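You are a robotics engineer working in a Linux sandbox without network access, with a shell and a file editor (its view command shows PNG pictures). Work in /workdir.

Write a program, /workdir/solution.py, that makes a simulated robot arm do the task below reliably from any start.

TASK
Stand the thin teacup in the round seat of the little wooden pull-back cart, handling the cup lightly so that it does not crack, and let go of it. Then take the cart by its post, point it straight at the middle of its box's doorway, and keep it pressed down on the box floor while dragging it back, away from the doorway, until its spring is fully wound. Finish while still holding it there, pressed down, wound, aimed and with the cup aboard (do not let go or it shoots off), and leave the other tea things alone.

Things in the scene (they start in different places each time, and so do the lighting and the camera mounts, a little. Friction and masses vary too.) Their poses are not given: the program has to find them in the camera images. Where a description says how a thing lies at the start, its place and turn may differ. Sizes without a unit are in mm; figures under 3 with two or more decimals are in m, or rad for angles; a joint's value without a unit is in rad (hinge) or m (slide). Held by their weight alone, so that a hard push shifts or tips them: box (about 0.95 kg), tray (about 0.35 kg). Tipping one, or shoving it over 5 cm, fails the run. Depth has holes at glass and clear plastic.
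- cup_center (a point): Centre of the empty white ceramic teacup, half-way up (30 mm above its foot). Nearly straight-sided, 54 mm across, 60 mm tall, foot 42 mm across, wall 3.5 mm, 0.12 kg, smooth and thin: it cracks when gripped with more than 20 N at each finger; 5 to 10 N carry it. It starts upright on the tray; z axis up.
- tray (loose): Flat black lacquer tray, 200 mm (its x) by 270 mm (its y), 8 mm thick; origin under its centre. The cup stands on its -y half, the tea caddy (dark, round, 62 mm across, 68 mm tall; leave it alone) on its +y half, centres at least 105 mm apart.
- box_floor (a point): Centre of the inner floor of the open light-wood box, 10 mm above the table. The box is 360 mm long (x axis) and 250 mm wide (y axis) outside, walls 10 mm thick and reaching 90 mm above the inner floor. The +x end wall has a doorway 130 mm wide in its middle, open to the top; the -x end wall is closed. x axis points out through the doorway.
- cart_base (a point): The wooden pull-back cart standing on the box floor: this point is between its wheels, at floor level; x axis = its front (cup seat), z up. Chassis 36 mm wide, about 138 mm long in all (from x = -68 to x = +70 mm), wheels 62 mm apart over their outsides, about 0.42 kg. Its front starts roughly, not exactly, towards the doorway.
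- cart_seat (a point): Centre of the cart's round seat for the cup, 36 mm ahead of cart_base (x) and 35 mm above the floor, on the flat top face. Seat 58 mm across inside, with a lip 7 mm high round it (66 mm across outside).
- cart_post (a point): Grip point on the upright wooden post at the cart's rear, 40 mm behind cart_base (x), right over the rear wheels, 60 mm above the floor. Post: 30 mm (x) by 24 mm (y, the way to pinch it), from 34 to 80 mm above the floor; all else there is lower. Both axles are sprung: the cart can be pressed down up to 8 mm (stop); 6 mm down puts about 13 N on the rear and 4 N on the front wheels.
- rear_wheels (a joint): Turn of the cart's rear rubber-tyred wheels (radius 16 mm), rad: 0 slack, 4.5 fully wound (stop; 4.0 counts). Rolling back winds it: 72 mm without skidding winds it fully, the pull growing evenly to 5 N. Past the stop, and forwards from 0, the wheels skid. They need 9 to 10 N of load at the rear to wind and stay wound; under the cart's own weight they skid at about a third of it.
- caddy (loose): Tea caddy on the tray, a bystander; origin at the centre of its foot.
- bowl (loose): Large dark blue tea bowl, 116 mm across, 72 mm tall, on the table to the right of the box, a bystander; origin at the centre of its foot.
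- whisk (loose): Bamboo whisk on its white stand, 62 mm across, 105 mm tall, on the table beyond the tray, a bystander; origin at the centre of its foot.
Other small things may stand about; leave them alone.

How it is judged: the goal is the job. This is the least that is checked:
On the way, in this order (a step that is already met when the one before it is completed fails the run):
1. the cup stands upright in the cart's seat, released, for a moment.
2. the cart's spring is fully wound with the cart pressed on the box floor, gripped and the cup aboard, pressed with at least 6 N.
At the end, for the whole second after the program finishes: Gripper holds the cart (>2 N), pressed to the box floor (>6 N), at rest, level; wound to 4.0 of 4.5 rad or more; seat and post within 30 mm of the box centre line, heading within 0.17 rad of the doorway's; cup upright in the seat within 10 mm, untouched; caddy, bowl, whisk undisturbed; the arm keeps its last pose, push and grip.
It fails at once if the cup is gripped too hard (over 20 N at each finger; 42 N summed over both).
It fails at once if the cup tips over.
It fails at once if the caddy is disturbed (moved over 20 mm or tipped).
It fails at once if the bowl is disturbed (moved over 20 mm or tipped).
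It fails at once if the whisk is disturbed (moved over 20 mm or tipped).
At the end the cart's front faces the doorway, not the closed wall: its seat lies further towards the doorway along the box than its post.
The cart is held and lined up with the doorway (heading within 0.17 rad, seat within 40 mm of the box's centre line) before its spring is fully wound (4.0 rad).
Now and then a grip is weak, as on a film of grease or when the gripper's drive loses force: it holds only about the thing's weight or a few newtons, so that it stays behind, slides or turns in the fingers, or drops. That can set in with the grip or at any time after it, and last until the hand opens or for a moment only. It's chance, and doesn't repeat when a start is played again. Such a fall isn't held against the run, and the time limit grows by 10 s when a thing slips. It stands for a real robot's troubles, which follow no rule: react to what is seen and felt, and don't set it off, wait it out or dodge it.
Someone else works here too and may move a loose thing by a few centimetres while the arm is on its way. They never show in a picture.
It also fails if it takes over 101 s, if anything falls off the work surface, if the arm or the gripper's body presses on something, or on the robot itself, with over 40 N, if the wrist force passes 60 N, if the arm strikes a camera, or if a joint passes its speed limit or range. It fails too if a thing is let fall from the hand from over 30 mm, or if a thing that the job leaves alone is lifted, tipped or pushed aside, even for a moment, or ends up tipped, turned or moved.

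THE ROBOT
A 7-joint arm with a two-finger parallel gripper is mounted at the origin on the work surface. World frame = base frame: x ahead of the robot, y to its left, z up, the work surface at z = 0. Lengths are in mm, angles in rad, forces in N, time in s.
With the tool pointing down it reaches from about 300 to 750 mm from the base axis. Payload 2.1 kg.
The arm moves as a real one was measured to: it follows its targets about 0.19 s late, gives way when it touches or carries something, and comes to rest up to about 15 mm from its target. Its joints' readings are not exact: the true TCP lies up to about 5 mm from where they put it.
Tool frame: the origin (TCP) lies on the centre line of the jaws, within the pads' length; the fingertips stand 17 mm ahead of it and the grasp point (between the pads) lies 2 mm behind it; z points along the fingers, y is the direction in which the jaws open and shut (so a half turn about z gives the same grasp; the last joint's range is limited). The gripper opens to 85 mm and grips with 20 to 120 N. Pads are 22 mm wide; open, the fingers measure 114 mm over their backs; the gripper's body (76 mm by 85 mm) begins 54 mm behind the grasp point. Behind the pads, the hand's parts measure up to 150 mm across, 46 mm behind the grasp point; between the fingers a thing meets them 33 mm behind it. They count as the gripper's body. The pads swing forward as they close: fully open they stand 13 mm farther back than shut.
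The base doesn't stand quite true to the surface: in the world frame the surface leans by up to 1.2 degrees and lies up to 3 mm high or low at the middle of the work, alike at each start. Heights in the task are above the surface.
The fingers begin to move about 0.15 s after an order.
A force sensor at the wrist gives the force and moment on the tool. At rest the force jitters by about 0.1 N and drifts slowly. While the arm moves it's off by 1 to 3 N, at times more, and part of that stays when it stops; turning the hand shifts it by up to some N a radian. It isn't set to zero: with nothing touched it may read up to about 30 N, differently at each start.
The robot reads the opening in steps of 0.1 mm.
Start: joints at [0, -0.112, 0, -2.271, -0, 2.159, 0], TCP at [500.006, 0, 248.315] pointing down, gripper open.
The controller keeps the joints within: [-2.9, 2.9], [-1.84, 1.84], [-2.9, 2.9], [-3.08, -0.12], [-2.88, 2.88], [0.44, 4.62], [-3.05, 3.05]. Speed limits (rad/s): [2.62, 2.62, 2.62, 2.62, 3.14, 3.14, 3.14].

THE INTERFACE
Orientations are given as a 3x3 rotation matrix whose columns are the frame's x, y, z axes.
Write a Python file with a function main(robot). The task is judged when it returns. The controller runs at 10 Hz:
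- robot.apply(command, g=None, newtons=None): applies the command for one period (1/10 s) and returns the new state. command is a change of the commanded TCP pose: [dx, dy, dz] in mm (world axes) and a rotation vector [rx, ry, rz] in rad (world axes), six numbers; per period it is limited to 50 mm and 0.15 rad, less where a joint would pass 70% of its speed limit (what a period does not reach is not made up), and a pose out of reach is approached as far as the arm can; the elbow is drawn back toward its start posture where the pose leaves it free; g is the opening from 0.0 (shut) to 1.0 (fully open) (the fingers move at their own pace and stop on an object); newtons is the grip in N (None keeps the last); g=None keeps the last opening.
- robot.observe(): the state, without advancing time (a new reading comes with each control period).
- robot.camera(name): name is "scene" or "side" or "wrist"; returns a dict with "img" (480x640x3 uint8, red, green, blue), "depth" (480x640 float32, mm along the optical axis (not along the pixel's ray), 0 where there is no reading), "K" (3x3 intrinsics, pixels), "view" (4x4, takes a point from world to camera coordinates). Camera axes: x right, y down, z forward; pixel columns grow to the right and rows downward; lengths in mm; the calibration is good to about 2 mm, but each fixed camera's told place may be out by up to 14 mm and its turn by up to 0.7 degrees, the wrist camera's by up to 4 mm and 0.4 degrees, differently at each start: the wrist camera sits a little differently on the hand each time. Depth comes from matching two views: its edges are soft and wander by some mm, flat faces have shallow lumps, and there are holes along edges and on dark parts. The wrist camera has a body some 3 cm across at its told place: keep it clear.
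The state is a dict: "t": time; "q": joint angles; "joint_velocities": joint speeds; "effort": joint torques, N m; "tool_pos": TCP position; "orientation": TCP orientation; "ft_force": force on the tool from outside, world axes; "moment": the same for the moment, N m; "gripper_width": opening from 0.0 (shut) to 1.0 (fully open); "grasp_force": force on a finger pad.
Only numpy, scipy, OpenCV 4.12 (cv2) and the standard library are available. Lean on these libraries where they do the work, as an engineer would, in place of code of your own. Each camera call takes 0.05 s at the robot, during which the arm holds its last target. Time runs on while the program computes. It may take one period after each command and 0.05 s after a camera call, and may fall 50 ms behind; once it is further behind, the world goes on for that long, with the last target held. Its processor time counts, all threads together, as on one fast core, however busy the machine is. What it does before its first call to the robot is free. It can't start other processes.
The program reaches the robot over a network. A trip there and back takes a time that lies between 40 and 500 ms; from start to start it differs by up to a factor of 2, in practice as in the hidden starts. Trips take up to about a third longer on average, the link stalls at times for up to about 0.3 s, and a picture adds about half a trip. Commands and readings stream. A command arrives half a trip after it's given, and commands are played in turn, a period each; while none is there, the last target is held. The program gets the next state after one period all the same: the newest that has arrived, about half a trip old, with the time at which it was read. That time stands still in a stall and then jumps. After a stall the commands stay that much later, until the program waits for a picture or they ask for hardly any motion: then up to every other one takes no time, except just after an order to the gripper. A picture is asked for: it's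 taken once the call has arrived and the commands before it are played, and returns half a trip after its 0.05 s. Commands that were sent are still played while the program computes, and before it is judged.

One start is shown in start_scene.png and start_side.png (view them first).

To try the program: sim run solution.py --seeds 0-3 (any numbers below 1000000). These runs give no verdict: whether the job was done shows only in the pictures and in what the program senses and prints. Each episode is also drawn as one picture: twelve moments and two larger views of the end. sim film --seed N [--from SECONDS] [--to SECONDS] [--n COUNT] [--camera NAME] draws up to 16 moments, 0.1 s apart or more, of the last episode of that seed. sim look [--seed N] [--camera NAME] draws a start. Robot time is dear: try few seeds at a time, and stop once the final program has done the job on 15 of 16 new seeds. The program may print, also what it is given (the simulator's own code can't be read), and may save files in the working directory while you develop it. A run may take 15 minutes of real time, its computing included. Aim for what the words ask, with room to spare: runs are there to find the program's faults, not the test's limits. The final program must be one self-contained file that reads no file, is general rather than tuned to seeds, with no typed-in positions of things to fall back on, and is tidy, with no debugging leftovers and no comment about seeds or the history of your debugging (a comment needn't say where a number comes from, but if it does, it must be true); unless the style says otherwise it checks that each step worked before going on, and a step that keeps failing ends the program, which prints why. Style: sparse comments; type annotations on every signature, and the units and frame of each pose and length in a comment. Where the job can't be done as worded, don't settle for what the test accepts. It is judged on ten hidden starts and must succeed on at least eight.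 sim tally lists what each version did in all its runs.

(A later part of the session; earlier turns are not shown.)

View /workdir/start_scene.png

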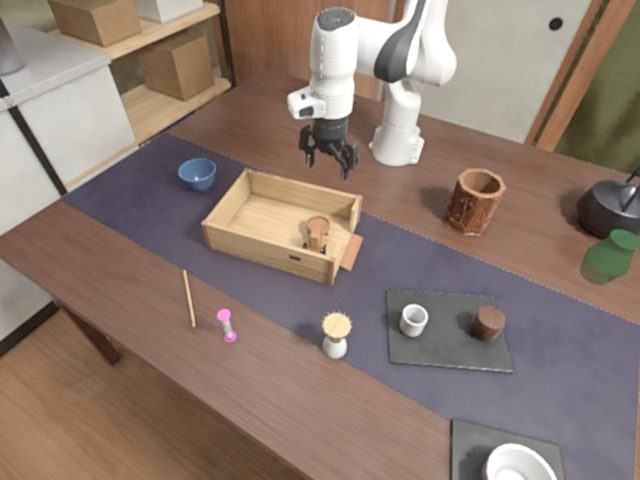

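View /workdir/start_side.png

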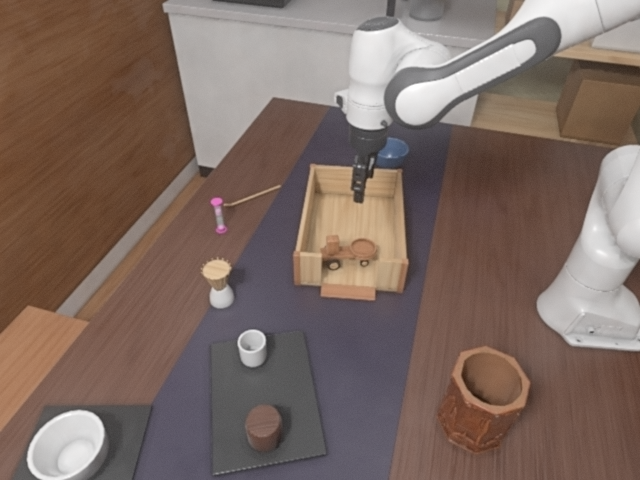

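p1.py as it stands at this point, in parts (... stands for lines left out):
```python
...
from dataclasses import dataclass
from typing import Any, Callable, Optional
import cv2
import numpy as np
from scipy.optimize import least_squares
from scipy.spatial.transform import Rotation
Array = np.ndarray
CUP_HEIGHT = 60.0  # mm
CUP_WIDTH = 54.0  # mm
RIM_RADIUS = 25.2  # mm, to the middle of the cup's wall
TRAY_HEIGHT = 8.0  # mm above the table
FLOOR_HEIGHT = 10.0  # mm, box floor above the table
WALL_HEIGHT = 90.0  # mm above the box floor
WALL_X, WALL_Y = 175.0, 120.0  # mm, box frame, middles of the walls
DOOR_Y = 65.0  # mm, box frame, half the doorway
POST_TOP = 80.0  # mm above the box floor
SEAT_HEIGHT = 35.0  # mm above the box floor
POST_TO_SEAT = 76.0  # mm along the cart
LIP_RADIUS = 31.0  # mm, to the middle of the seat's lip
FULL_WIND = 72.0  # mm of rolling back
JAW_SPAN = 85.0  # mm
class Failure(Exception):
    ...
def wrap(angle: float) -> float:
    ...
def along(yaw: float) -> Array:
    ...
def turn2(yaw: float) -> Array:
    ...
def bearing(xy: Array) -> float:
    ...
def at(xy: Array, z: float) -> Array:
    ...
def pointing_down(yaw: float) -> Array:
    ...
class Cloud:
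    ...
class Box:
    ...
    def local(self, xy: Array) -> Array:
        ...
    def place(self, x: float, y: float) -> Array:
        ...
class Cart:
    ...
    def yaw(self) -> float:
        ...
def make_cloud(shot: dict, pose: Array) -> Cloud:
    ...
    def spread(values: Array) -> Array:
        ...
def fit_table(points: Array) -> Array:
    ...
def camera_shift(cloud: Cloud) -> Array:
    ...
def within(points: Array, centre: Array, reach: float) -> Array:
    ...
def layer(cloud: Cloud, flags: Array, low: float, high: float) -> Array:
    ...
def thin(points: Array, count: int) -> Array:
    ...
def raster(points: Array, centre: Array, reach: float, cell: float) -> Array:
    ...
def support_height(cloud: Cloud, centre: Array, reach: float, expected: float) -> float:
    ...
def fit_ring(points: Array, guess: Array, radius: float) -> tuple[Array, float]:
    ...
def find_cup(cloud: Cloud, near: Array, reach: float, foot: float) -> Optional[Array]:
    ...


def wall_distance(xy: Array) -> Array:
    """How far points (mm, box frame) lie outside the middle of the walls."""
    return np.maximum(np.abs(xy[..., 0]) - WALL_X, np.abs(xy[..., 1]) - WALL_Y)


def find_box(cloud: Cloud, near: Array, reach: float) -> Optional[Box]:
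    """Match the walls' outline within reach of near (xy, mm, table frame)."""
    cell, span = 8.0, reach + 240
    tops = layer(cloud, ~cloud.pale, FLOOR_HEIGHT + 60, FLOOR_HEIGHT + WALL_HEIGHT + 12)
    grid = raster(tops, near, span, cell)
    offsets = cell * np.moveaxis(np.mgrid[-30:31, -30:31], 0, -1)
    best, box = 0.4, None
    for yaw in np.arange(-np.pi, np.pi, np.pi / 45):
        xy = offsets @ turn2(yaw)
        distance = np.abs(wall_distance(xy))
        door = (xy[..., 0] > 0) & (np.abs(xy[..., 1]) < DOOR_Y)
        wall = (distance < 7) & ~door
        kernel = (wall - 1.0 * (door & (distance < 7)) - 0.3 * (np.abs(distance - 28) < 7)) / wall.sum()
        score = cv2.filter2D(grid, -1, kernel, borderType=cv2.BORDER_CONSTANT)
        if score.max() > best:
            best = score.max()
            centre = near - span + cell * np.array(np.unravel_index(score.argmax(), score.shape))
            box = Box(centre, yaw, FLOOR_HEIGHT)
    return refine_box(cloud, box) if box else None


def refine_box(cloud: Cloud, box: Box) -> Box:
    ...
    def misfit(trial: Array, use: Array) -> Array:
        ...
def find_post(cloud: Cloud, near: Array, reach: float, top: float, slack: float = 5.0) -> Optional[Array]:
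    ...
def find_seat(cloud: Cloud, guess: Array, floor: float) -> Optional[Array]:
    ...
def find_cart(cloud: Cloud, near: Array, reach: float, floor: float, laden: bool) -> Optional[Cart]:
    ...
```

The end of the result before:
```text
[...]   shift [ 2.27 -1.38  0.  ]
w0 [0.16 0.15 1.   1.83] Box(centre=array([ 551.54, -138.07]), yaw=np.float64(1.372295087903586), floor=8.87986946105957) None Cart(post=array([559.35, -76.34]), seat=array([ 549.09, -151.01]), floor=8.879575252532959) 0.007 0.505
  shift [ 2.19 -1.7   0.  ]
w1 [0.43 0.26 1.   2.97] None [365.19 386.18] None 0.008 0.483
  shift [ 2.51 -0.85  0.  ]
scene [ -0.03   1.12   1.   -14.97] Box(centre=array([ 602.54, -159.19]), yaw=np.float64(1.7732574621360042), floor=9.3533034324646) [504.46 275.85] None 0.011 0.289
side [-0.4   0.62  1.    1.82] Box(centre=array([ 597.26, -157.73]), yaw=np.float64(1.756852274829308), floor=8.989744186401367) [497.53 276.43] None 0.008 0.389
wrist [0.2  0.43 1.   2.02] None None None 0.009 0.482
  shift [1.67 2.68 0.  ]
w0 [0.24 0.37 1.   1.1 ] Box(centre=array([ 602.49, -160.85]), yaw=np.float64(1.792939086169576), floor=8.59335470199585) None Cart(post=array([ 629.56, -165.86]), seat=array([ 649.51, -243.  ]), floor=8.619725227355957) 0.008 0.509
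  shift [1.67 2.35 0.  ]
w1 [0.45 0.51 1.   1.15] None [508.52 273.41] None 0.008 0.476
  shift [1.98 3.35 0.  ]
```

```bash
cd /workdir; python3 - <<'E'
s=open('p1.py').read()
s=s.replace('''def find_box(cloud: Cloud, near: Array, reach: float) -> Optional[Box]:
    """Match the walls' outline within reach of near (xy, mm, table frame)."""''','''def find_box(cloud: Cloud, near: Array, reach: float, yaws: Array) -> Optional[Box]:
    """Match the walls' outline at the given yaws, within reach of near (xy, mm, table frame)."""''').replace("for yaw in np.arange(-np.pi, np.pi, np.pi / 45):","for yaw in yaws:")
open('p1.py','w').write(s)
E
cat > p2.py <<'E'


# -------------------------------------------------------------------- motion


class Arm:
    """The robot in the table frame. What is commanded is the goal plus a trim that takes out the arm's sag."""

    def __init__(self, robot: Any) -> None:
        self.robot = robot
        self.state = robot.observe()
        self.table = np.eye(4)  # pose of the table frame, mm, world frame
        self.lens_shift = np.zeros(3)  # mm, tool frame
        self.sent_pos = np.array(self.state["tool_pos"])  # mm, world frame
        self.sent_rot = np.array(self.state["orientation"])  # world frame
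        self.goal = self.pos  # mm, table frame
        self.yaw = bearing(self.rot[:, 0])  # rad, table frame, not wrapped
        self.trim = np.zeros(6)  # mm and rotation vector, table frame
        self.opening = JAW_SPAN  # mm
        self.newtons = 20.0

    @property
    def pos(self) -> Array:
        """TCP, mm, table frame."""
        return (self.state["tool_pos"] - self.table[:3, 3]) @ self.table[:3, :3]

    @property
    def rot(self) -> Array:
        """Tool orientation, table frame."""
        return self.table[:3, :3].T @ self.state["orientation"]

    @property
    def force(self) -> Array:
        """Wrist force with its unknown offset, N, table frame."""
        return self.state["ft_force"] @ self.table[:3, :3]

    @property
    def width(self) -> float:
        """Gap between the pads, mm."""
        return self.state["gripper_width"] * JAW_SPAN

    @property
    def squeeze(self) -> float:
        return self.state["grasp_force"]

    def error(self) -> Array:
        """Goal less pose: mm and rotation vector, table frame."""
        turn = Rotation.from_matrix(pointing_down(self.yaw) @ self.rot.T)
        return np.r_[self.goal - self.pos, turn.as_rotvec()]

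    def step(self, count: int = 1) -> None:
        for _ in range(count):
            tilt, origin = self.table[:3, :3], self.table[:3, 3]
            pos = tilt @ (self.goal + self.trim[:3]) + origin
            rot = tilt @ Rotation.from_rotvec(self.trim[3:]).as_matrix() @ pointing_down(self.yaw)
            shift = pos - self.sent_pos
            turn = Rotation.from_matrix(rot @ self.sent_rot.T).as_rotvec()
            shift /= max(1.0, np.linalg.norm(shift) / 45)
            turn /= max(1.0, np.linalg.norm(turn) / 0.14)
            self.sent_pos = self.sent_pos + shift
            self.sent_rot = Rotation.from_rotvec(turn).as_matrix() @ self.sent_rot
            self.state = self.robot.apply(np.r_[shift, turn].tolist(), g=self.opening / JAW_SPAN,
                                          newtons=self.newtons)

    def correct(self, error: Array, gain: float = 0.13) -> None:
        limit = np.array([25, 25, 25, 0.1, 0.1, 0.12])
        self.trim = np.clip(self.trim + gain * error, -limit, limit)

    def move(self, goal: Array, yaw: Optional[float] = None, speed: float = 220.0, spin: float = 0.85) -> None:
        """Go smoothly to goal (mm, table frame) at a mean speed in mm/s and spin in rad/s."""
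        start, start_yaw = self.goal.copy(), self.yaw
        shift, turn = goal - start, 0.0 if yaw is None else yaw - start_yaw
        length = np.linalg.norm(shift)
        heading = shift / max(length, 1e-6)
        count = int(np.ceil(10 * max(length / speed, abs(turn) / spin, np.sqrt(length / 120), 0.2)))
        for i in range(1, count + 1):
            share = (1 - np.cos(np.pi * i / count)) / 2
            self.goal, self.yaw = start + share * shift, start_yaw + share * turn
            if speed < 150:
                error = self.error()
                error[:3] -= heading * (error[:3] @ heading)  # lag along the path is no sag
                error[5] *= abs(turn) < 0.05
                self.correct(error)
            self.step()

    def settle(self, tolerance: float = 1.2, periods: int = 20) -> None:
        """Trim until the TCP rests within tolerance (mm) of the goal."""
        self.step(4)
        for _ in range(periods):
            error = self.error()
            if np.linalg.norm(error[:3]) < tolerance and np.linalg.norm(error[3:]) < tolerance / 80:
                return
            self.correct(error, 0.18)
            self.step()

    def rest(self) -> None:
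        self.step(4)
        for _ in range(10):
            if np.abs(self.state["joint_velocities"]).max() < 0.06:
                return
            self.step()

    def mean_force(self, periods: int = 3) -> Array:
        readings = []
        for _ in range(periods):
            self.step()
            readings.append(self.force)
        return np.mean(readings, axis=0)

    def calibrate(self) -> None:
        """Find the table frame and the wrist camera's offset; the arm is at rest with its hand open."""
        shot = self.robot.camera("wrist")
        cloud = make_cloud(shot, np.linalg.inv(shot["view"]))
        table = fit_table(cloud.points)
        cloud.points = (cloud.points - self.pos) @ self.rot
        self.lens_shift = camera_shift(cloud)
        self.table = table
        self.goal = self.pos

    def look(self) -> Cloud:
        shot = self.robot.camera("wrist")
        self.state = self.robot.observe()
        pose = np.linalg.inv(shot["view"] @ self.table)
        pose[:3, 3] -= self.rot @ self.lens_shift
        return make_cloud(shot, pose)

    def survey(self, name: str) -> Cloud:
        """A fixed camera's cloud, levelled on the table that it sees."""
        shot = self.robot.camera(name)
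        pose = np.linalg.inv(shot["view"])
        return make_cloud(shot, np.linalg.inv(fit_table(make_cloud(shot, pose).points)) @ pose)
E
cat > rec.py <<'E'


_main = main
def main(robot):
    import pickle, traceback
    np.set_printoptions(precision=2, suppress=True, linewidth=170)
    L = {'s': [], 'c': []}; A = []
    init = Arm.__init__
    def init2(self, r): init(self, r); A.append(self)
    Arm.__init__ = init2
    def where():
        import sys
        f = sys._getframe(2); o = []
        while f and f.f_code.co_name != 'main': o.append(f.f_code.co_name); f = f.f_back
        return '/'.join(n for n in o[::-1] if n not in ('step', 'run', 'attempt'))
    class R:
        def observe(s): return robot.observe()
        def apply(s, c, g=None, newtons=None):
            st = robot.apply(c, g=g, newtons=newtons); a = A[0]; a.state = st
            L['s'].append(dict(st, goal=a.goal.copy(), yaw=a.yaw, trim=a.trim.copy(), pos=a.pos, err=a.error(), f=a.force, g=a.opening, w=where())); return st
        def camera(s, n):
            c = robot.camera(n); a = A[0]; L['c'].append(dict(c, name=n, s=robot.observe(), table=a.table, shift=a.lens_shift, w=where())); return c
    try: _main(R())
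    except Exception: print(traceback.format_exc())
    finally:
        k = [c for c in L['c'] if c['name'] != 'wrist'][0]; k = int(abs(k['view'][0, 3]) * 1000)
        print('LOG', k, 'shift', A[0].lens_shift)
        pickle.dump(L, open(f'd/r{k}.pkl', 'wb'))
E
cat > x3.py <<'E'

def main(robot):
    arm=Arm(robot);arm.calibrate();cl=arm.survey('scene')
    cup=find_cup(cl,np.array([400,0.]),600,8)
    for yaw in (-1.3,1.84,0.3):
        arm.move(at(cup+45*along(yaw),150),yaw);arm.settle();cl=arm.look();foot=support_height(cl,cup,45,8);cup=find_cup(cl,cup,60,foot);print(yaw,cup,foot)
    arm.opening=75
    arm.move(at(cup,110),speed=100);arm.settle();print(find_cup(arm.look(),cup,60,foot))
    arm.move(at(cup,foot+36),speed=60);arm.settle();print(find_cup(arm.look(),cup,60,foot),arm.pos)
    arm.newtons=8
    arm.opening=60;arm.step(8)
    while arm.squeeze<12 and arm.opening>42:
        arm.opening-=1 if arm.opening>56 else .5;arm.step(4)
    arm.step(6);print(find_cup(arm.look(),cup,60,foot),arm.pos)
    arm.move(at(cup,foot+56),speed=60);arm.settle();arm.look()
E
cat > log.py <<'E'
import pickle,sys,numpy as np
L=pickle.load(open(f'd/s{sys.argv[1]}.pkl','rb'));a,b,k=float(sys.argv[2]),float(sys.argv[3]),int(sys.argv[4])
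F=lambda v,p=1:' '.join(f'{x:5.{p}f}' for x in v)
f0=L['s'][0]['f']
for s in [s for s in L['s'] if a<=s['t']<=b][::k]:
    print(f"{s['t']:5.2f} p",F(s['pos']),'e',F(s['err'][:3]),F(s['err'][3:]*1000,0).replace('  ',' '),'tr',F(s['trim'][:3]),'f',F(s['f']-f0),f"g {s['g']:.1f} {s['gripper_width']*85:.1f} {s['grasp_force']:.1f}",'/'.join(s['w'].split('/')[-2:]))
E
cat > go.py <<'E'
import subprocess,sys,re,os
open('dev.py','w').write(''.join(open(f).read() for f in('p1.py','p2.py',sys.argv[1],'rec.py')))
o=subprocess.run(['sim','run','dev.py','--seeds',sys.argv[2]],capture_output=True,text=True);print(o.stdout,o.stderr)
for l in o.stdout.splitlines():
    m=re.match(r'seed (\d+):',l)
    if m:s=m[1]
    m=re.search(r'LOG (\d+)',l)
    if m and os.path.exists(f'd/r{m[1]}.pkl'):os.rename(f'd/r{m[1]}.pkl',f'd/s{s}.pkl')
E
python3 go.py x3.py 2; python3 log.py 2 0 100 2
```

```text
seed 2: ran (33.05 s)
  peaks (forces smoothed over 0.04 s; joint_speed as a share of its limit): {'wrist_N': 1.58, 'joint_speed': 0.55}
  printed:
    -1.3 [517.27 300.5 ] 6.11344575881958
    1.84 [517.87 299.96] 6.559521675109863
    0.3 [517.32 299.76] 6.461129665374756
    [515.84 300.37]
    [515.26 300.31] [519.57 301.17  38.1 ]
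    [515.73 300.34] [520.28 301.82  38.28]
    LOG 319953 shift [ 2.62 -0.48  0.  ]
seed 2 drawn, picture: /workdir/pics/film_3_2.png
1 run
 
 0.76 p 499.8   3.0 242.7 e   0.2   2.6  -0.9   12  -3  -12 tr   0.0   0.0   0.0 f   0.0   0.0   0.0 g 85.0 85.0 0.0 move
 0.96 p 499.8   3.0 242.7 e   1.6  22.4  -7.8   12  -3 -109 tr   0.0   0.0   0.0 f   0.0   0.0   0.1 g 85.0 85.0 0.0 move
 1.16 p 499.5   3.2 242.3 e   4.4  58.8 -20.2   11  -5 -280 tr   0.0   0.0   0.0 f  -0.2  -0.8   0.5 g 85.0 85.0 0.0 move
 1.37 p 498.3  15.6 238.3 e   8.9  94.2 -32.9   8  -12 -428 tr   0.0   0.0   0.0 f  -0.2  -1.7  -1.2 g 85.0 85.0 0.0 move
 1.55 p 500.0  46.9 228.6 e  10.9 114.7 -41.3   9  -12 -539 tr   0.0   0.0   0.0 f   0.5  -0.2  -0.9 g 85.0 85.0 0.0 move
 1.73 p 500.5  88.3 213.5 e  13.6 121.1 -42.9   10  -11 -588 tr   0.0   0.0   0.0 f   0.4  -1.5  -1.2 g 85.0 85.0 0.0 move
 1.96 p 499.9 149.0 191.5 e  16.8  97.1 -33.7   4  -11 -480 tr   0.0   0.0   0.0 f  -1.3  -0.3   0.5 g 85.0 85.0 0.0 move
 2.17 p 501.7 199.6 174.5 e  16.4  66.3 -23.6   -3  -13 -331 tr   0.0   0.0   0.0 f  -0.7   0.8   0.0 g 85.0 85.0 0.0 move
 2.37 p 504.2 237.3 160.5 e  14.1  31.1 -10.5   -2  -17 -157 tr   0.0   0.0   0.0 f  -0.8   0.9   0.0 g 85.0 85.0 0.0 settle
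 2.56 p 505.8 260.3 151.6 e  12.4   8.1  -1.6   -2  -21  -50 tr   0.0   0.0   0.0 f  -0.3   0.5   0.3 g 85.0 85.0 0.0 settle
 2.73 p 508.0 266.2 148.7 e  10.3   2.2   1.3   -2  -22  -16 tr   2.0   0.5   0.1 f   0.4   0.3  -0.5 g 85.0 85.0 0.0 settle
 2.97 p 510.9 263.7 149.3 e   7.3   4.7   0.7   -0  -19  -6 tr   5.4   1.5   0.6 f  -0.1  -0.4  -0.1 g 85.0 85.0 0.0 settle
 3.15 p 512.0 263.4 149.9 e   6.3   5.0   0.1   1  -17  -2 tr   8.0   3.2   0.8 f   0.1  -0.4   0.0 g 85.0 85.0 0.0 settle
 3.36 p 514.3 264.7 151.2 e   4.0   3.7  -1.2   1  -11   3 tr  10.1   5.0   0.7 f  -0.0  -0.4   0.3 g 85.0 85.0 0.0 settle
 3.56 p 516.7 266.5 151.5 e   1.5   1.9  -1.5   -0  -5   6 tr  11.3   6.1   0.2 f   0.1  -0.2   0.0 g 85.0 85.0 0.0 settle
 3.73 p 518.5 268.1 151.3 e  -0.2   0.3  -1.3   -1  -1   7 tr  11.6   6.7  -0.3 f  -0.5  -0.6   0.3 g 85.0 85.0 0.0 settle
 3.96 p 520.1 269.7 150.7 e  -1.9  -1.3  -0.7   -2   3   6 tr  11.3   6.6  -0.7 f  -0.2  -0.2   0.3 g 85.0 85.0 0.0 settle
 4.17 p 520.7 270.4 150.0 e  -2.5  -2.0   0.0   -1   5   5 tr  10.6   6.0  -0.9 f  -0.5  -0.4   0.2 g 85.0 85.0 0.0 settle
 4.35 p 520.8 270.5 149.6 e  -2.5  -2.1   0.4   0   5   5 tr   9.7   5.3  -0.8 f  -0.0  -0.3   0.3 g 85.0 85.0 0.0 settle
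 4.56 p 520.8 270.3 149.5 e  -2.6  -1.9   0.5   1   6   5 tr   8.8   4.5  -0.7 f   0.2  -0.1   0.5 g 85.0 85.0 0.0 settle
 5.22 p 521.3 269.3 149.3 e  -3.1  -0.8   0.7   4   7  11 tr   8.3   4.2  -0.6 f   0.1  -0.1   0.2 g 85.0 85.0 0.0 move
 5.47 p 521.3 269.3 149.4 e  -3.3   0.3   0.6   4   7  56 tr   8.3   4.2  -0.6 f   0.2  -0.1   0.3 g 85.0 85.0 0.0 move
 5.65 p 521.2 269.4 149.3 e  -3.5   2.3   0.7   4   7  145 tr   8.3   4.2  -0.6 f   0.1  -0.1   0.2 g 85.0 85.0 0.0 move
 5.85 p 520.7 270.4 149.3 e  -3.6   4.4   0.7   4   7  248 tr   8.3   4.2  -0.6 f  -0.4  -0.7   0.3 g 85.0 85.0 0.0 move
 6.07 p 520.1 271.6 149.3 e  -3.7   7.3   0.7   3   8  337 tr   8.3   4.2  -0.6 f  -0.8  -0.2   0.4 g 85.0 85.0 0.0 move
 6.22 p 519.6 272.6 149.3 e  -4.0  11.1   0.7   3   8  454 tr   8.3   4.2  -0.6 f   0.1  -0.5  -0.1 g 85.0 85.0 0.0 move
 6.44 p 518.1 275.8 149.4 e  -3.4  13.4   0.6   2   8  515 tr   8.3   4.2  -0.6 f   0.3  -0.0   0.2 g 85.0 85.0 0.0 move
 6.67 p 516.3 282.2 149.8 e  -2.6  12.8   0.2   2  11  550 tr   8.3   4.2  -0.6 f  -0.8  -1.0  -1.0 g 85.0 85.0 0.0 move
 6.87 p 515.0 288.8 149.8 e  -2.4  12.6   0.2   2  13  592 tr   8.3   4.2  -0.6 f   0.5   0.1   1.0 g 85.0 85.0 0.0 move
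 7.07 p 514.3 294.8 149.7 e  -2.8  12.9   0.3   0  15  617 tr   8.3   4.2  -0.6 f  -0.3   0.2  -0.1 g 85.0 85.0 0.0 move
 7.27 p 513.8 300.9 149.7 e  -3.4  13.2   0.3   -2  17  626 tr   8.3   4.2  -0.6 f   0.0  -1.2   1.4 g 85.0 85.0 0.0 move
 7.45 p 513.2 306.9 149.6 e  -3.9  13.3   0.4   -4  18  639 tr   8.3   4.2  -0.6 f   0.3  -0.7  -0.0 g 85.0 85.0 0.0 move
 7.67 p 512.5 314.1 149.5 e  -4.1  11.8   0.5   -6  20  591 tr   8.3   4.2  -0.6 f   0.9   0.0   0.1 g 85.0 85.0 0.0 move
 7.84 p 512.0 319.8 149.4 e  -4.5  11.3   0.6   -8  21  579 tr   8.3   4.2  -0.6 f  -1.0  -1.8  -0.9 g 85.0 85.0 0.0 move
 8.05 p 511.4 326.2 149.3 e  -4.7   9.3   0.7   -9  22  509 tr   8.3   4.2  -0.6 f   0.0   0.8   0.7 g 85.0 85.0 0.0 move
 8.22 p 511.0 330.9 149.1 e  -4.9   8.2   0.9  -11  23  471 tr   8.3   4.2  -0.6 f  -0.5  -0.3  -0.1 g 85.0 85.0 0.0 move
 8.46 p 510.5 336.9 148.8 e  -4.8   4.8   1.2  -12  25  343 tr   8.3   4.2  -0.6 f   1.4  -0.4  -0.2 g 85.0 85.0 0.0 move
 8.67 p 510.4 340.6 148.7 e  -5.1   2.8   1.3  -13  26  244 tr   8.3   4.2  -0.6 f   0.4   0.6  -0.2 g 85.0 85.0 0.0 move
 8.86 p 510.8 342.4 148.6 e  -5.5   1.4   1.4  -13  26  150 tr   8.3   4.2  -0.6 f  -0.4  -0.0   0.1 g 85.0 85.0 0.0 move
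 9.04 p 511.3 343.4 148.5 e  -6.0   0.5   1.5  -13  27  73 tr   8.3   4.2  -0.6 f  -0.3  -0.1   0.1 g 85.0 85.0 0.0 settle
 9.26 p 510.5 345.6 148.5 e  -5.2  -1.7   1.5  -13  27  27 tr   8.3   4.2  -0.6 f   0.1   0.2  -0.5 g 85.0 85.0 0.0 settle
 9.43 p 510.6 345.8 148.4 e  -5.3  -2.0   1.6  -10  29  17 tr   6.4   3.5  -0.0 f   0.1   0.4   0.3 g 85.0 85.0 0.0 settle
 9.62 p 511.3 345.1 148.0 e  -6.0  -1.2   2.0   -6  32  13 tr   4.4   2.9   0.6 f  -0.4  -0.0  -0.0 g 85.0 85.0 0.0 settle
 9.86 p 510.9 343.8 147.9 e  -5.6   0.1   2.1   2  29   4 tr   2.3   2.6   1.3 f  -0.1   0.3  -0.3 g 85.0 85.0 0.0 settle
10.07 p 509.4 343.1 148.3 e  -4.1   0.8   1.7   7  20  -2 tr   0.3   2.7   2.1 f  -0.2   0.1   0.3 g 85.0 85.0 0.0 settle
10.23 p 507.9 342.8 148.6 e  -2.6   1.1   1.4   9  11  -6 tr  -1.1   3.0   2.7 f  -0.2  -0.2  -0.0 g 85.0 85.0 0.0 settle
10.44 p 506.0 342.9 149.1 e  -0.7   1.0   0.9   9  -0  -9 tr  -1.8   3.4   3.1 f   0.1   0.0  -0.2 g 85.0 85.0 0.0 settle
11.10 p 503.7 344.3 149.5 e   1.9  -0.7   0.5   2  -15  -15 tr  -1.9   3.5   3.3 f   0.0  -0.1  -0.1 g 85.0 85.0 0.0 move
11.31 p 503.7 344.4 149.5 e   4.9  -2.4   0.5   1  -15  -97 tr  -1.9   3.5   3.3 f   0.1  -0.1   0.1 g 85.0 85.0 0.0 move
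11.51 p 504.2 343.9 149.6 e  10.1  -5.0   0.4   -2  -16 -248 tr  -1.9   3.5   3.3 f  -0.1   0.1  -0.1 g 85.0 85.0 0.0 move
11.69 p 506.4 341.9 150.1 e  15.6  -7.1  -0.1   -5  -16 -411 tr  -1.9   3.5   3.3 f  -0.3   0.2  -0.5 g 85.0 85.0 0.0 move
11.91 p 510.9 337.9 151.7 e  19.9  -8.0  -1.7   -6  -14 -512 tr  -1.9   3.5   3.3 f   0.1   0.3   0.5 g 85.0 85.0 0.0 move
12.11 p 517.5 333.3 152.8 e  22.4  -8.5  -2.8   -6  -13 -568 tr  -1.9   3.5   3.3 f  -0.3   0.5  -0.6 g 85.0 85.0 0.0 move
12.25 p 523.4 329.7 152.8 e  24.9  -9.5  -2.8   -7  -12 -635 tr  -1.9   3.5   3.3 f   1.0  -0.3  -0.6 g 85.0 85.0 0.0 move
12.50 p 534.7 323.2 152.6 e  20.3  -6.8  -2.6   -5  -13 -512 tr  -1.9   3.5   3.3 f   0.7  -1.4  -0.1 g 85.0 85.0 0.0 move
12.70 p 543.3 318.6 152.5 e  16.1  -4.5  -2.5   -4  -13 -398 tr  -1.9   3.5   3.3 f   0.2  -0.8   0.8 g 85.0 85.0 0.0 move
12.88 p 549.6 315.3 152.4 e  11.2  -2.0  -2.4   -2  -13 -265 tr  -1.9   3.5   3.3 f  -0.2   1.5   0.6 g 85.0 85.0 0.0 move
13.06 p 554.6 312.8 152.3 e   6.3   0.4  -2.3   -0  -13 -130 tr  -1.9   3.5   3.3 f   0.5  -0.2   0.1 g 85.0 85.0 0.0 settle
13.31 p 557.7 312.0 152.1 e   3.2   1.3  -2.1   1  -13  -43 tr  -1.9   3.5   3.3 f   0.0   0.6   0.0 g 85.0 85.0 0.0 settle
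13.51 p 558.0 312.2 152.1 e   2.9   1.1  -2.1   1  -13  -30 tr  -0.8   4.0   2.5 f  -0.2   0.0   0.1 g 85.0 85.0 0.0 settle
13.66 p 558.0 312.2 152.2 e   2.8   1.1  -2.2   1  -13  -27 tr   0.2   4.4   1.8 f   0.1  -0.0   0.0 g 85.0 85.0 0.0 settle
13.88 p 558.1 312.2 152.1 e   2.8   1.1  -2.1   1  -13  -15 tr   1.2   4.8   1.0 f   0.1  -0.1  -0.3 g 85.0 85.0 0.0 settle
14.07 p 558.1 312.4 151.6 e   2.8   0.9  -1.6   2  -13  -4 tr   2.2   5.1   0.3 f   0.3  -0.1  -0.2 g 85.0 85.0 0.0 settle
14.31 p 557.7 313.3 151.0 e   3.2  -0.0  -1.0   2  -14   8 tr   3.2   5.4  -0.2 f   0.4   0.4  -0.3 g 85.0 85.0 0.0 settle
14.50 p 557.3 314.2 150.6 e   3.6  -0.9  -0.6   1  -15  13 tr   4.4   5.3  -0.6 f   0.2  -0.2  -0.0 g 85.0 85.0 0.0 settle
14.68 p 557.2 314.6 150.2 e   3.7  -1.3  -0.2   0  -16  16 tr   5.7   4.9  -0.7 f   0.3   0.1   0.0 g 85.0 85.0 0.0 settle
14.91 p 557.3 314.6 150.1 e   3.6  -1.3  -0.1   -1  -17  16 tr   7.0   4.5  -0.8 f  -0.0   0.1  -0.1 g 85.0 85.0 0.0 settle
15.11 p 558.5 314.3 150.2 e   2.3  -1.1  -0.2   -1  -13  14 tr   8.3   4.0  -0.8 f  -0.6   0.4   0.1 g 85.0 85.0 0.0 settle
15.30 p 560.1 314.2 150.2 e   0.7  -0.9  -0.2   -1  -7  11 tr   9.0   3.6  -0.9 f  -0.1   0.2   0.1 g 85.0 85.0 0.0 settle
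15.93 p 563.2 313.8 150.2 e  -8.7  -2.5  -6.1   1   4   4 tr   8.7   3.6  -0.6 f  -0.2   0.3   0.1 g 75.0 85.0 0.0 move
16.14 p 563.2 314.0 150.1 e -24.1  -7.4 -20.1   1   4   4 tr   8.5   3.6  -0.4 f  -0.3   0.2   0.1 g 75.0 81.7 0.0 move
16.31 p 561.8 314.1 147.1 e -38.1 -12.4 -31.3   -0   4   2 tr   8.2   3.4  -0.0 f   0.7   0.5   1.3 g 75.0 74.9 0.0 move
16.50 p 553.5 312.1 132.5 e -36.2 -12.4 -22.5   1   2  -1 tr   7.6   3.1   0.8 f   0.6  -0.6  -0.1 g 75.0 74.9 0.0 move
16.75 p 537.6 307.3 109.7 e -20.3  -7.6   0.3   2  -3  -7 tr   7.6   3.1   0.8 f  -0.8  -0.7   0.1 g 75.0 74.9 0.0 settle
16.91 p 529.8 304.6 103.3 e -12.4  -4.9   6.7   3  -5  -8 tr   7.6   3.1   0.8 f  -0.1  -0.8   0.8 g 75.0 74.9 0.0 settle
17.13 p 526.8 303.5 105.1 e  -9.5  -3.7   4.9   2  -3  -9 tr   3.5   1.4   3.2 f  -0.2   0.0  -0.4 g 75.0 74.9 0.0 settle
17.34 p 526.7 303.4 106.6 e  -9.3  -3.7   3.4   1  -2  -9 tr   0.0   0.1   4.9 f   0.1   0.2  -0.1 g 75.0 74.9 0.0 settle
17.49 p 525.6 303.1 106.6 e  -8.3  -3.4   3.4   1  -2  -8 tr  -3.3  -1.2   6.1 f   0.3  -0.2  -0.7 g 75.0 74.9 0.0 settle
17.73 p 521.7 301.8 108.5 e  -4.4  -2.1   1.5   1  -1  -4 tr  -5.9  -2.3   7.2 f  -0.1  -0.2  -0.5 g 75.0 74.9 0.0 settle
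17.94 p 518.0 300.4 110.6 e  -0.7  -0.6  -0.6   0  -0  -1 tr  -7.1  -2.9   7.5 f   0.1  -0.3  -0.3 g 75.0 74.9 0.0 settle
18.61 p 511.6 297.6 113.0 e   5.7   2.2  -7.5   -1   1   4 tr  -5.7  -2.4   7.5 f  -0.0   0.2  -0.0 g 75.0 74.9 0.0 move
18.80 p 511.6 297.5 112.9 e   5.7   2.2 -19.7   -1   1   4 tr  -4.2  -1.8   7.5 f   0.1   0.3   0.1 g 75.0 74.9 0.0 move
18.97 p 511.5 297.3 112.2 e   5.8   2.5 -36.0   -1   2   4 tr  -2.7  -1.3   7.5 f   0.2   0.7  -0.0 g 75.0 74.9 0.0 move
19.18 p 510.2 296.3 108.1 e   7.1   3.4 -48.8   -2   4   4 tr  -1.2  -0.6   7.5 f  -0.0   0.1   0.2 g 75.0 74.9 0.0 move
19.40 p 510.3 296.1  96.2 e   7.1   3.7 -49.2   -2   5   4 tr   0.7   0.3   7.5 f  -0.2  -0.0  -0.2 g 75.0 74.9 0.0 move
19.58 p 510.9 296.1  82.7 e   6.4   3.6 -40.3   -1   5   4 tr   2.4   1.2   7.5 f  -0.4  -0.3  -0.2 g 75.0 74.9 0.0 move
19.77 p 510.9 295.8  66.3 e   6.4   4.0 -23.9   1   4   4 tr   2.4   1.2   7.5 f   0.6  -0.4   0.1 g 75.0 74.9 0.0 settle
20.00 p 510.6 295.5  53.0 e   6.7   4.3 -10.5   3   1   4 tr   2.4   1.2   7.5 f  -0.3  -0.7  -0.5 g 75.0 74.9 0.0 settle
20.20 p 512.2 296.3  50.6 e   5.1   3.4  -8.2   3   2   4 tr   4.7   2.7   4.1 f  -0.1   0.2  -0.3 g 75.0 74.9 0.0 settle
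20.40 p 513.2 296.9  51.4 e   4.1   2.8  -8.9   2   3   4 tr   6.4   3.9   1.1 f   0.1  -0.0  -0.2 g 75.0 74.9 0.0 settle
20.62 p 514.0 297.6  50.4 e   3.3   2.2  -8.0   1   3   4 tr   7.8   4.9  -2.1 f   0.1   0.3  -0.2 g 75.0 74.9 0.0 settle
20.81 p 515.5 298.5  47.5 e   1.9   1.2  -5.0   2   2   4 tr   8.9   5.6  -4.8 f  -0.3   0.1  -0.2 g 75.0 74.9 0.0 settle
20.98 p 516.8 299.3  44.5 e   0.6   0.4  -2.0   2   1   4 tr   9.5   6.0  -6.4 f   0.4  -0.1   0.1 g 75.0 74.9 0.0 settle
21.62 p 519.7 301.2  37.9 e  -2.4  -1.5   4.6   1  -1   4 tr   9.6   6.0  -6.7 f   0.0   0.0  -0.0 g 60.0 74.9 0.0 
21.83 p 519.9 301.4  38.0 e  -2.6  -1.6   4.5   1  -1   4 tr   9.6   6.0  -6.7 f   0.2  -0.2   0.0 g 60.0 74.9 0.0 
22.01 p 519.9 301.4  38.0 e  -2.6  -1.7   4.4   1  -1   4 tr   9.6   6.0  -6.7 f   0.2  -0.3  -0.0 g 60.0 61.2 0.0 
22.23 p 519.9 301.4  38.0 e  -2.6  -1.7   4.4   1  -1   4 tr   9.6   6.0  -6.7 f   0.2  -0.3   0.1 g 60.0 60.0 0.0 
22.43 p 519.9 301.4  38.0 e  -2.6  -1.7   4.4   1  -1   4 tr   9.6   6.0  -6.7 f   0.1  -0.3   0.1 g 59.0 60.0 0.0 
22.62 p 519.9 301.4  38.0 e  -2.6  -1.7   4.4   1  -1   4 tr   9.6   6.0  -6.7 f   0.2  -0.3   0.1 g 59.0 60.0 0.0 
22.84 p 519.9 301.4  38.0 e  -2.6  -1.7   4.5   1  -1   4 tr   9.6   6.0  -6.7 f   0.1  -0.3   0.0 g 58.0 59.0 0.0 
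23.04 p 519.9 301.5  38.0 e  -2.6  -1.7   4.5   1  -1   4 tr   9.6   6.0  -6.7 f   0.1  -0.2   0.1 g 58.0 59.0 0.0 
23.22 p 519.9 301.5  38.0 e  -2.6  -1.7   4.5   1  -1   4 tr   9.6   6.0  -6.7 f   0.2  -0.2   0.1 g 57.0 58.1 0.0 
23.43 p 519.9 301.5  38.0 e  -2.6  -1.7   4.5   1  -1   4 tr   9.6   6.0  -6.7 f   0.1  -0.3   0.1 g 57.0 57.9 0.0 
23.61 p 519.9 301.4  38.0 e  -2.6  -1.7   4.5   1  -1   4 tr   9.6   6.0  -6.7 f   0.1  -0.3   0.1 g 56.0 57.0 0.0 
23.81 p 519.9 301.5  38.0 e  -2.6  -1.7   4.5   1  -1   4 tr   9.6   6.0  -6.7 f  -0.1  -0.4   0.2 g 56.0 57.0 0.0 
24.03 p 519.9 301.5  38.0 e  -2.6  -1.7   4.4   1  -1   4 tr   9.6   6.0  -6.7 f   0.0  -0.2   0.2 g 55.5 56.0 0.0 
24.23 p 519.9 301.5  38.0 e  -2.6  -1.7   4.4   1  -1   4 tr   9.6   6.0  -6.7 f   0.1  -0.3   0.2 g 55.5 56.0 0.0 
24.43 p 519.9 301.5  38.0 e  -2.6  -1.7   4.4   1  -1   4 tr   9.6   6.0  -6.7 f   0.0  -0.3   0.3 g 55.0 55.5 0.0 
24.63 p 519.9 301.5  38.0 e  -2.6  -1.7   4.4   1  -1   4 tr   9.6   6.0  -6.7 f   0.1  -0.3   0.2 g 55.0 55.5 0.0 
24.83 p 519.9 301.5  38.0 e  -2.6  -1.7   4.5   0  -1   4 tr   9.6   6.0  -6.7 f   0.1  -0.3   0.2 g 54.5 54.9 0.0 
25.03 p 519.9 301.5  38.0 e  -2.6  -1.7   4.4   0  -1   4 tr   9.6   6.0  -6.7 f   0.1  -0.4   0.2 g 54.5 54.9 0.0 
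25.23 p 519.9 301.5  38.0 e  -2.6  -1.8   4.4   0  -1   4 tr   9.6   6.0  -6.7 f   0.1  -0.3   0.2 g 54.0 54.5 0.0 
25.43 p 519.9 301.5  38.0 e  -2.6  -1.8   4.5   0  -1   4 tr   9.6   6.0  -6.7 f   0.1  -0.4   0.2 g 54.0 54.5 0.0 
25.62 p 519.9 301.6  38.0 e  -2.6  -1.8   4.4   0  -1   4 tr   9.6   6.0  -6.7 f  -0.1  -0.2   0.3 g 53.5 54.0 0.0 
25.82 p 519.9 301.6  38.0 e  -2.6  -1.9   4.4   0  -1   4 tr   9.6   6.0  -6.7 f   0.1  -0.4   0.1 g 53.5 54.0 0.0 
26.04 p 520.0 301.7  38.1 e  -2.7  -1.9   4.3   0  -1   4 tr   9.6   6.0  -6.7 f  -0.2  -0.4   0.5 g 53.0 53.6 2.0 
26.23 p 520.0 301.7  38.1 e  -2.7  -1.9   4.3   0  -1   4 tr   9.6   6.0  -6.7 f  -0.1  -0.6   0.6 g 53.0 53.6 2.0 
26.37 p 520.0 301.7  38.1 e  -2.7  -1.9   4.3   0  -1   4 tr   9.6   6.0  -6.7 f  -0.6  -0.9   2.5 g 52.5 53.3 5.6 
26.63 p 520.1 301.7  38.2 e  -2.8  -2.0   4.3   0  -1   4 tr   9.6   6.0  -6.7 f  -0.1  -0.5   0.5 g 52.5 53.1 10.6 
26.83 p 520.3 301.8  38.3 e  -2.9  -2.1   4.2   -0  -1   4 tr   9.6   6.0  -6.7 f   0.0  -0.5   1.3 g 52.0 52.9 21.3 
27.02 p 520.3 301.8  38.3 e  -3.0  -2.0   4.2   -0  -1   4 tr   9.6   6.0  -6.7 f  -0.0  -0.5   0.5 g 52.0 52.9 21.3 
27.24 p 520.3 301.8  38.3 e  -3.0  -2.0   4.2   -0  -0   4 tr   9.6   6.0  -6.7 f  -0.1  -0.5   0.4 g 52.0 52.9 21.3 
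27.44 p 520.3 301.8  38.3 e  -3.0  -2.1   4.2   -0  -0   4 tr   9.6   6.0  -6.7 f  -0.1  -0.5   0.4 g 52.0 52.9 21.3 
27.63 p 520.3 301.8  38.3 e  -3.0  -2.1   4.2   -0  -0   4 tr   9.6   6.0  -6.7 f  -0.1  -0.5   0.4 g 52.0 52.9 21.3 
28.32 p 520.3 301.8  38.3 e  -3.0  -2.1   6.1   -0  -0   4 tr   9.2   5.8  -6.7 f  -0.1  -0.4   0.5 g 52.0 52.9 21.3 move
28.50 p 520.3 301.8  38.3 e  -3.0  -2.0  17.3   -0  -1   4 tr   8.4   5.2  -6.7 f  -0.1  -0.4   0.6 g 52.0 52.9 21.3 move
28.70 p 520.3 301.8  38.3 e  -3.0  -2.1  24.1   -0  -0   4 tr   7.7   4.7  -6.7 f  -0.1  -0.6  -0.5 g 52.0 52.9 21.3 move
28.89 p 521.7 302.5  39.5 e  -4.4  -2.8  23.0   -2   2   4 tr   7.7   4.7  -6.7 f   0.0   0.2  -1.8 g 52.0 52.9 21.3 settle
29.12 p 524.8 304.2  45.4 e  -7.4  -4.5  17.1   -7  11   3 tr   7.7   4.7  -6.7 f   0.2  -0.5  -1.6 g 52.0 52.9 21.3 settle
29.32 p 525.6 304.7  47.5 e  -8.3  -5.0  15.0   -8  14   3 tr   4.9   3.0  -0.9 f  -0.2  -0.2  -1.5 g 52.0 52.9 21.3 settle
29.51 p 525.7 304.8  47.6 e  -8.3  -5.0  14.9   -9  15   3 tr   1.9   1.2   4.5 f  -0.3  -0.2  -1.4 g 52.0 52.9 21.3 settle
29.71 p 525.9 304.9  50.0 e  -8.6  -5.1  12.4   -9  15   3 tr  -1.2  -0.6   9.7 f  -0.5   0.0  -1.4 g 52.0 52.9 21.3 settle
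29.92 p 524.9 304.4  56.2 e  -7.6  -4.6   6.3   -7  11   3 tr  -4.2  -2.4  13.7 f  -0.5  -0.6  -2.4 g 52.0 52.9 21.3 settle
30.11 p 522.7 303.1  61.9 e  -5.4  -3.3   0.5   -4   6   2 tr  -6.8  -4.0  15.6 f   0.2  -0.3  -1.5 g 52.0 52.9 21.3 settle
30.31 p 519.6 301.3  66.4 e  -2.3  -1.6  -3.9   -1   1   2 tr  -8.5  -5.1  15.3 f   0.2  -0.3  -1.5 g 52.0 52.9 21.3 settle
30.48 p 517.2 299.9  68.5 e   0.1  -0.2  -6.0   1  -3   2 tr  -9.0  -5.4  13.6 f  -0.2  -0.5  -1.2 g 52.0 52.9 21.3 settle
30.63 p 515.3 298.8  69.1 e   2.0   1.0  -6.7   2  -5   2 tr  -8.6  -5.3  11.4 f  -0.4  -0.2  -1.4 g 52.0 52.9 21.3 settle
30.89 p 513.1 297.5  67.9 e   4.2   2.3  -5.5   4  -8   1 tr  -7.9  -5.0   9.0 f   0.0  -0.2  -1.5 g 52.0 52.9 21.3 settle
31.11 p 512.1 296.8  67.0 e   5.3   2.9  -4.6   6  -10   1 tr  -6.2  -4.1   7.1 f   0.2  -0.4  -1.3 g 52.0 52.9 21.3 settle
```

```bash
cd /workdir; python3 log.py 2 25.4 27.1 1 | sed 's/ p .* f / f /'; python3 -c "import matplotlib" ; cat > idn.py <<'E'
from p1 import *
import pickle,sys
DH=[(0,333,0),(0,0,-1),(0,316,1),(82.5,0,1),(-82.5,384,-1),(0,0,1),(88,107,1)]
def fk(q,tool):
    T=np.eye(4);Z=[];O=[]
    for (a,d,al),t in zip(DH,q):
        ca,sa=np.cos(al*np.pi/2),np.sin(al*np.pi/2);c,s=np.cos(t),np.sin(t)
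        T=T@np.array([[c,-s,0,a],[s*ca,c*ca,-sa,-d*sa],[s*sa,c*sa,ca,d*ca],[0,0,0,1]]);Z.append(T[:3,2]);O.append(T[:3,3])
    T=T@tool;Z=np.array(Z);return T,np.vstack([np.cross(Z,T[:3,3]-np.array(O)).T,Z.T])
def load(n):
    L=pickle.load(open(f'd/s{n}.pkl','rb'));S=L['s'];tb=L['c'][-1]['table']
    for s in S[0],S[60]:
        T=np.eye(4);T[:3,:3]=s['orientation'];T[:3,3]=s['tool_pos'];tool=np.linalg.inv(fk(s['q'],np.eye(4))[0])@T
    print(tool.round(3))
    q0=np.array([0,-.112,0,-2.271,0,2.159,0]);q=q0.copy();QC=[]
    for s in S:
        p=tb[:3,:3]@(s['goal']+s['trim'][:3])+tb[:3,3];R=tb[:3,:3]@Rotation.from_rotvec(s['trim'][3:]).as_matrix()@pointing_down(s['yaw'])
        for i in range(6):
            T,J=fk(q,tool);Ji=np.linalg.pinv(J);q=q+Ji@np.r_[p-T[:3,3],Rotation.from_matrix(R@T[:3,:3].T).as_rotvec()]+.1*(np.eye(7)-Ji@J)@(q0-q)*(i<3)
        QC.append(q)
    return np.array([s['t'] for s in S]),np.array(QC),np.array([s['q'] for s in S]),np.array([s['joint_velocities'] for s in S])
if __name__=='__main__':
    t,QC,Q,V=load(sys.argv[1]);rows=[]
    for j in range(7):
        im=np.full((240,1900,3),255,'u1');x=(np.arange(len(t))*1900/len(t))
        for k in range(-3,4):cv2.line(im,(0,120+k*35),(1900,120+k*35),(200,)*3 if k else (0,0,0))
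        e=np.r_[[0]*3,QC[:-3,j]-Q[3:,j]]
        for y,c in((e*3500,(0,0,255)),(V[:,j]*700,(255,0,0))):cv2.polylines(im,[np.c_[x,120-np.clip(y,-119,119)].astype('i4')],False,c,1,16)
        rows.append(im)
    cv2.imwrite('m.png',np.vstack(rows))
E
python3 idn.py 2
```

View /workdir/m.png

```text
25.43 f   0.1  -0.4   0.2 g 54.0 54.5 0.0 
25.53 f   0.1  -0.4   0.2 g 54.0 54.5 0.0 
25.62 f  -0.1  -0.2   0.3 g 53.5 54.0 0.0 
25.73 f   0.0  -0.3   0.1 g 53.5 54.0 0.0 
25.82 f   0.1  -0.4   0.1 g 53.5 54.0 0.0 
25.94 f   0.0  -0.4   0.2 g 53.5 54.0 0.0 
26.04 f  -0.2  -0.4   0.5 g 53.0 53.6 2.0 
26.12 f  -0.1  -0.5   0.6 g 53.0 53.6 2.0 
26.23 f  -0.1  -0.6   0.6 g 53.0 53.6 2.0 
26.33 f  -0.2  -0.4   0.5 g 53.0 53.6 2.0 
26.37 f  -0.6  -0.9   2.5 g 52.5 53.3 5.6 
26.52 f  -0.0  -0.5   0.5 g 52.5 53.1 10.6 
26.63 f  -0.1  -0.5   0.5 g 52.5 53.1 10.6 
26.74 f  -0.0  -0.6   0.5 g 52.5 53.1 10.6 
26.83 f   0.0  -0.5   1.3 g 52.0 52.9 21.3 
26.90 f  -0.1  -0.5   0.4 g 52.0 52.9 21.3 
27.02 f  -0.0  -0.5   0.5 g 52.0 52.9 21.3 
[[  1.   -0.   -0.   -0. ]
 [  0.    1.   -0.   -0. ]
 [  0.    0.    1.  156.4]
 [  0.    0.    0.    1. ]]
Traceback (most recent call last):
  File "<string>", line 1, in <module>
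    import matplotlib
ModuleNotFoundError: No module named 'matplotlib'
```

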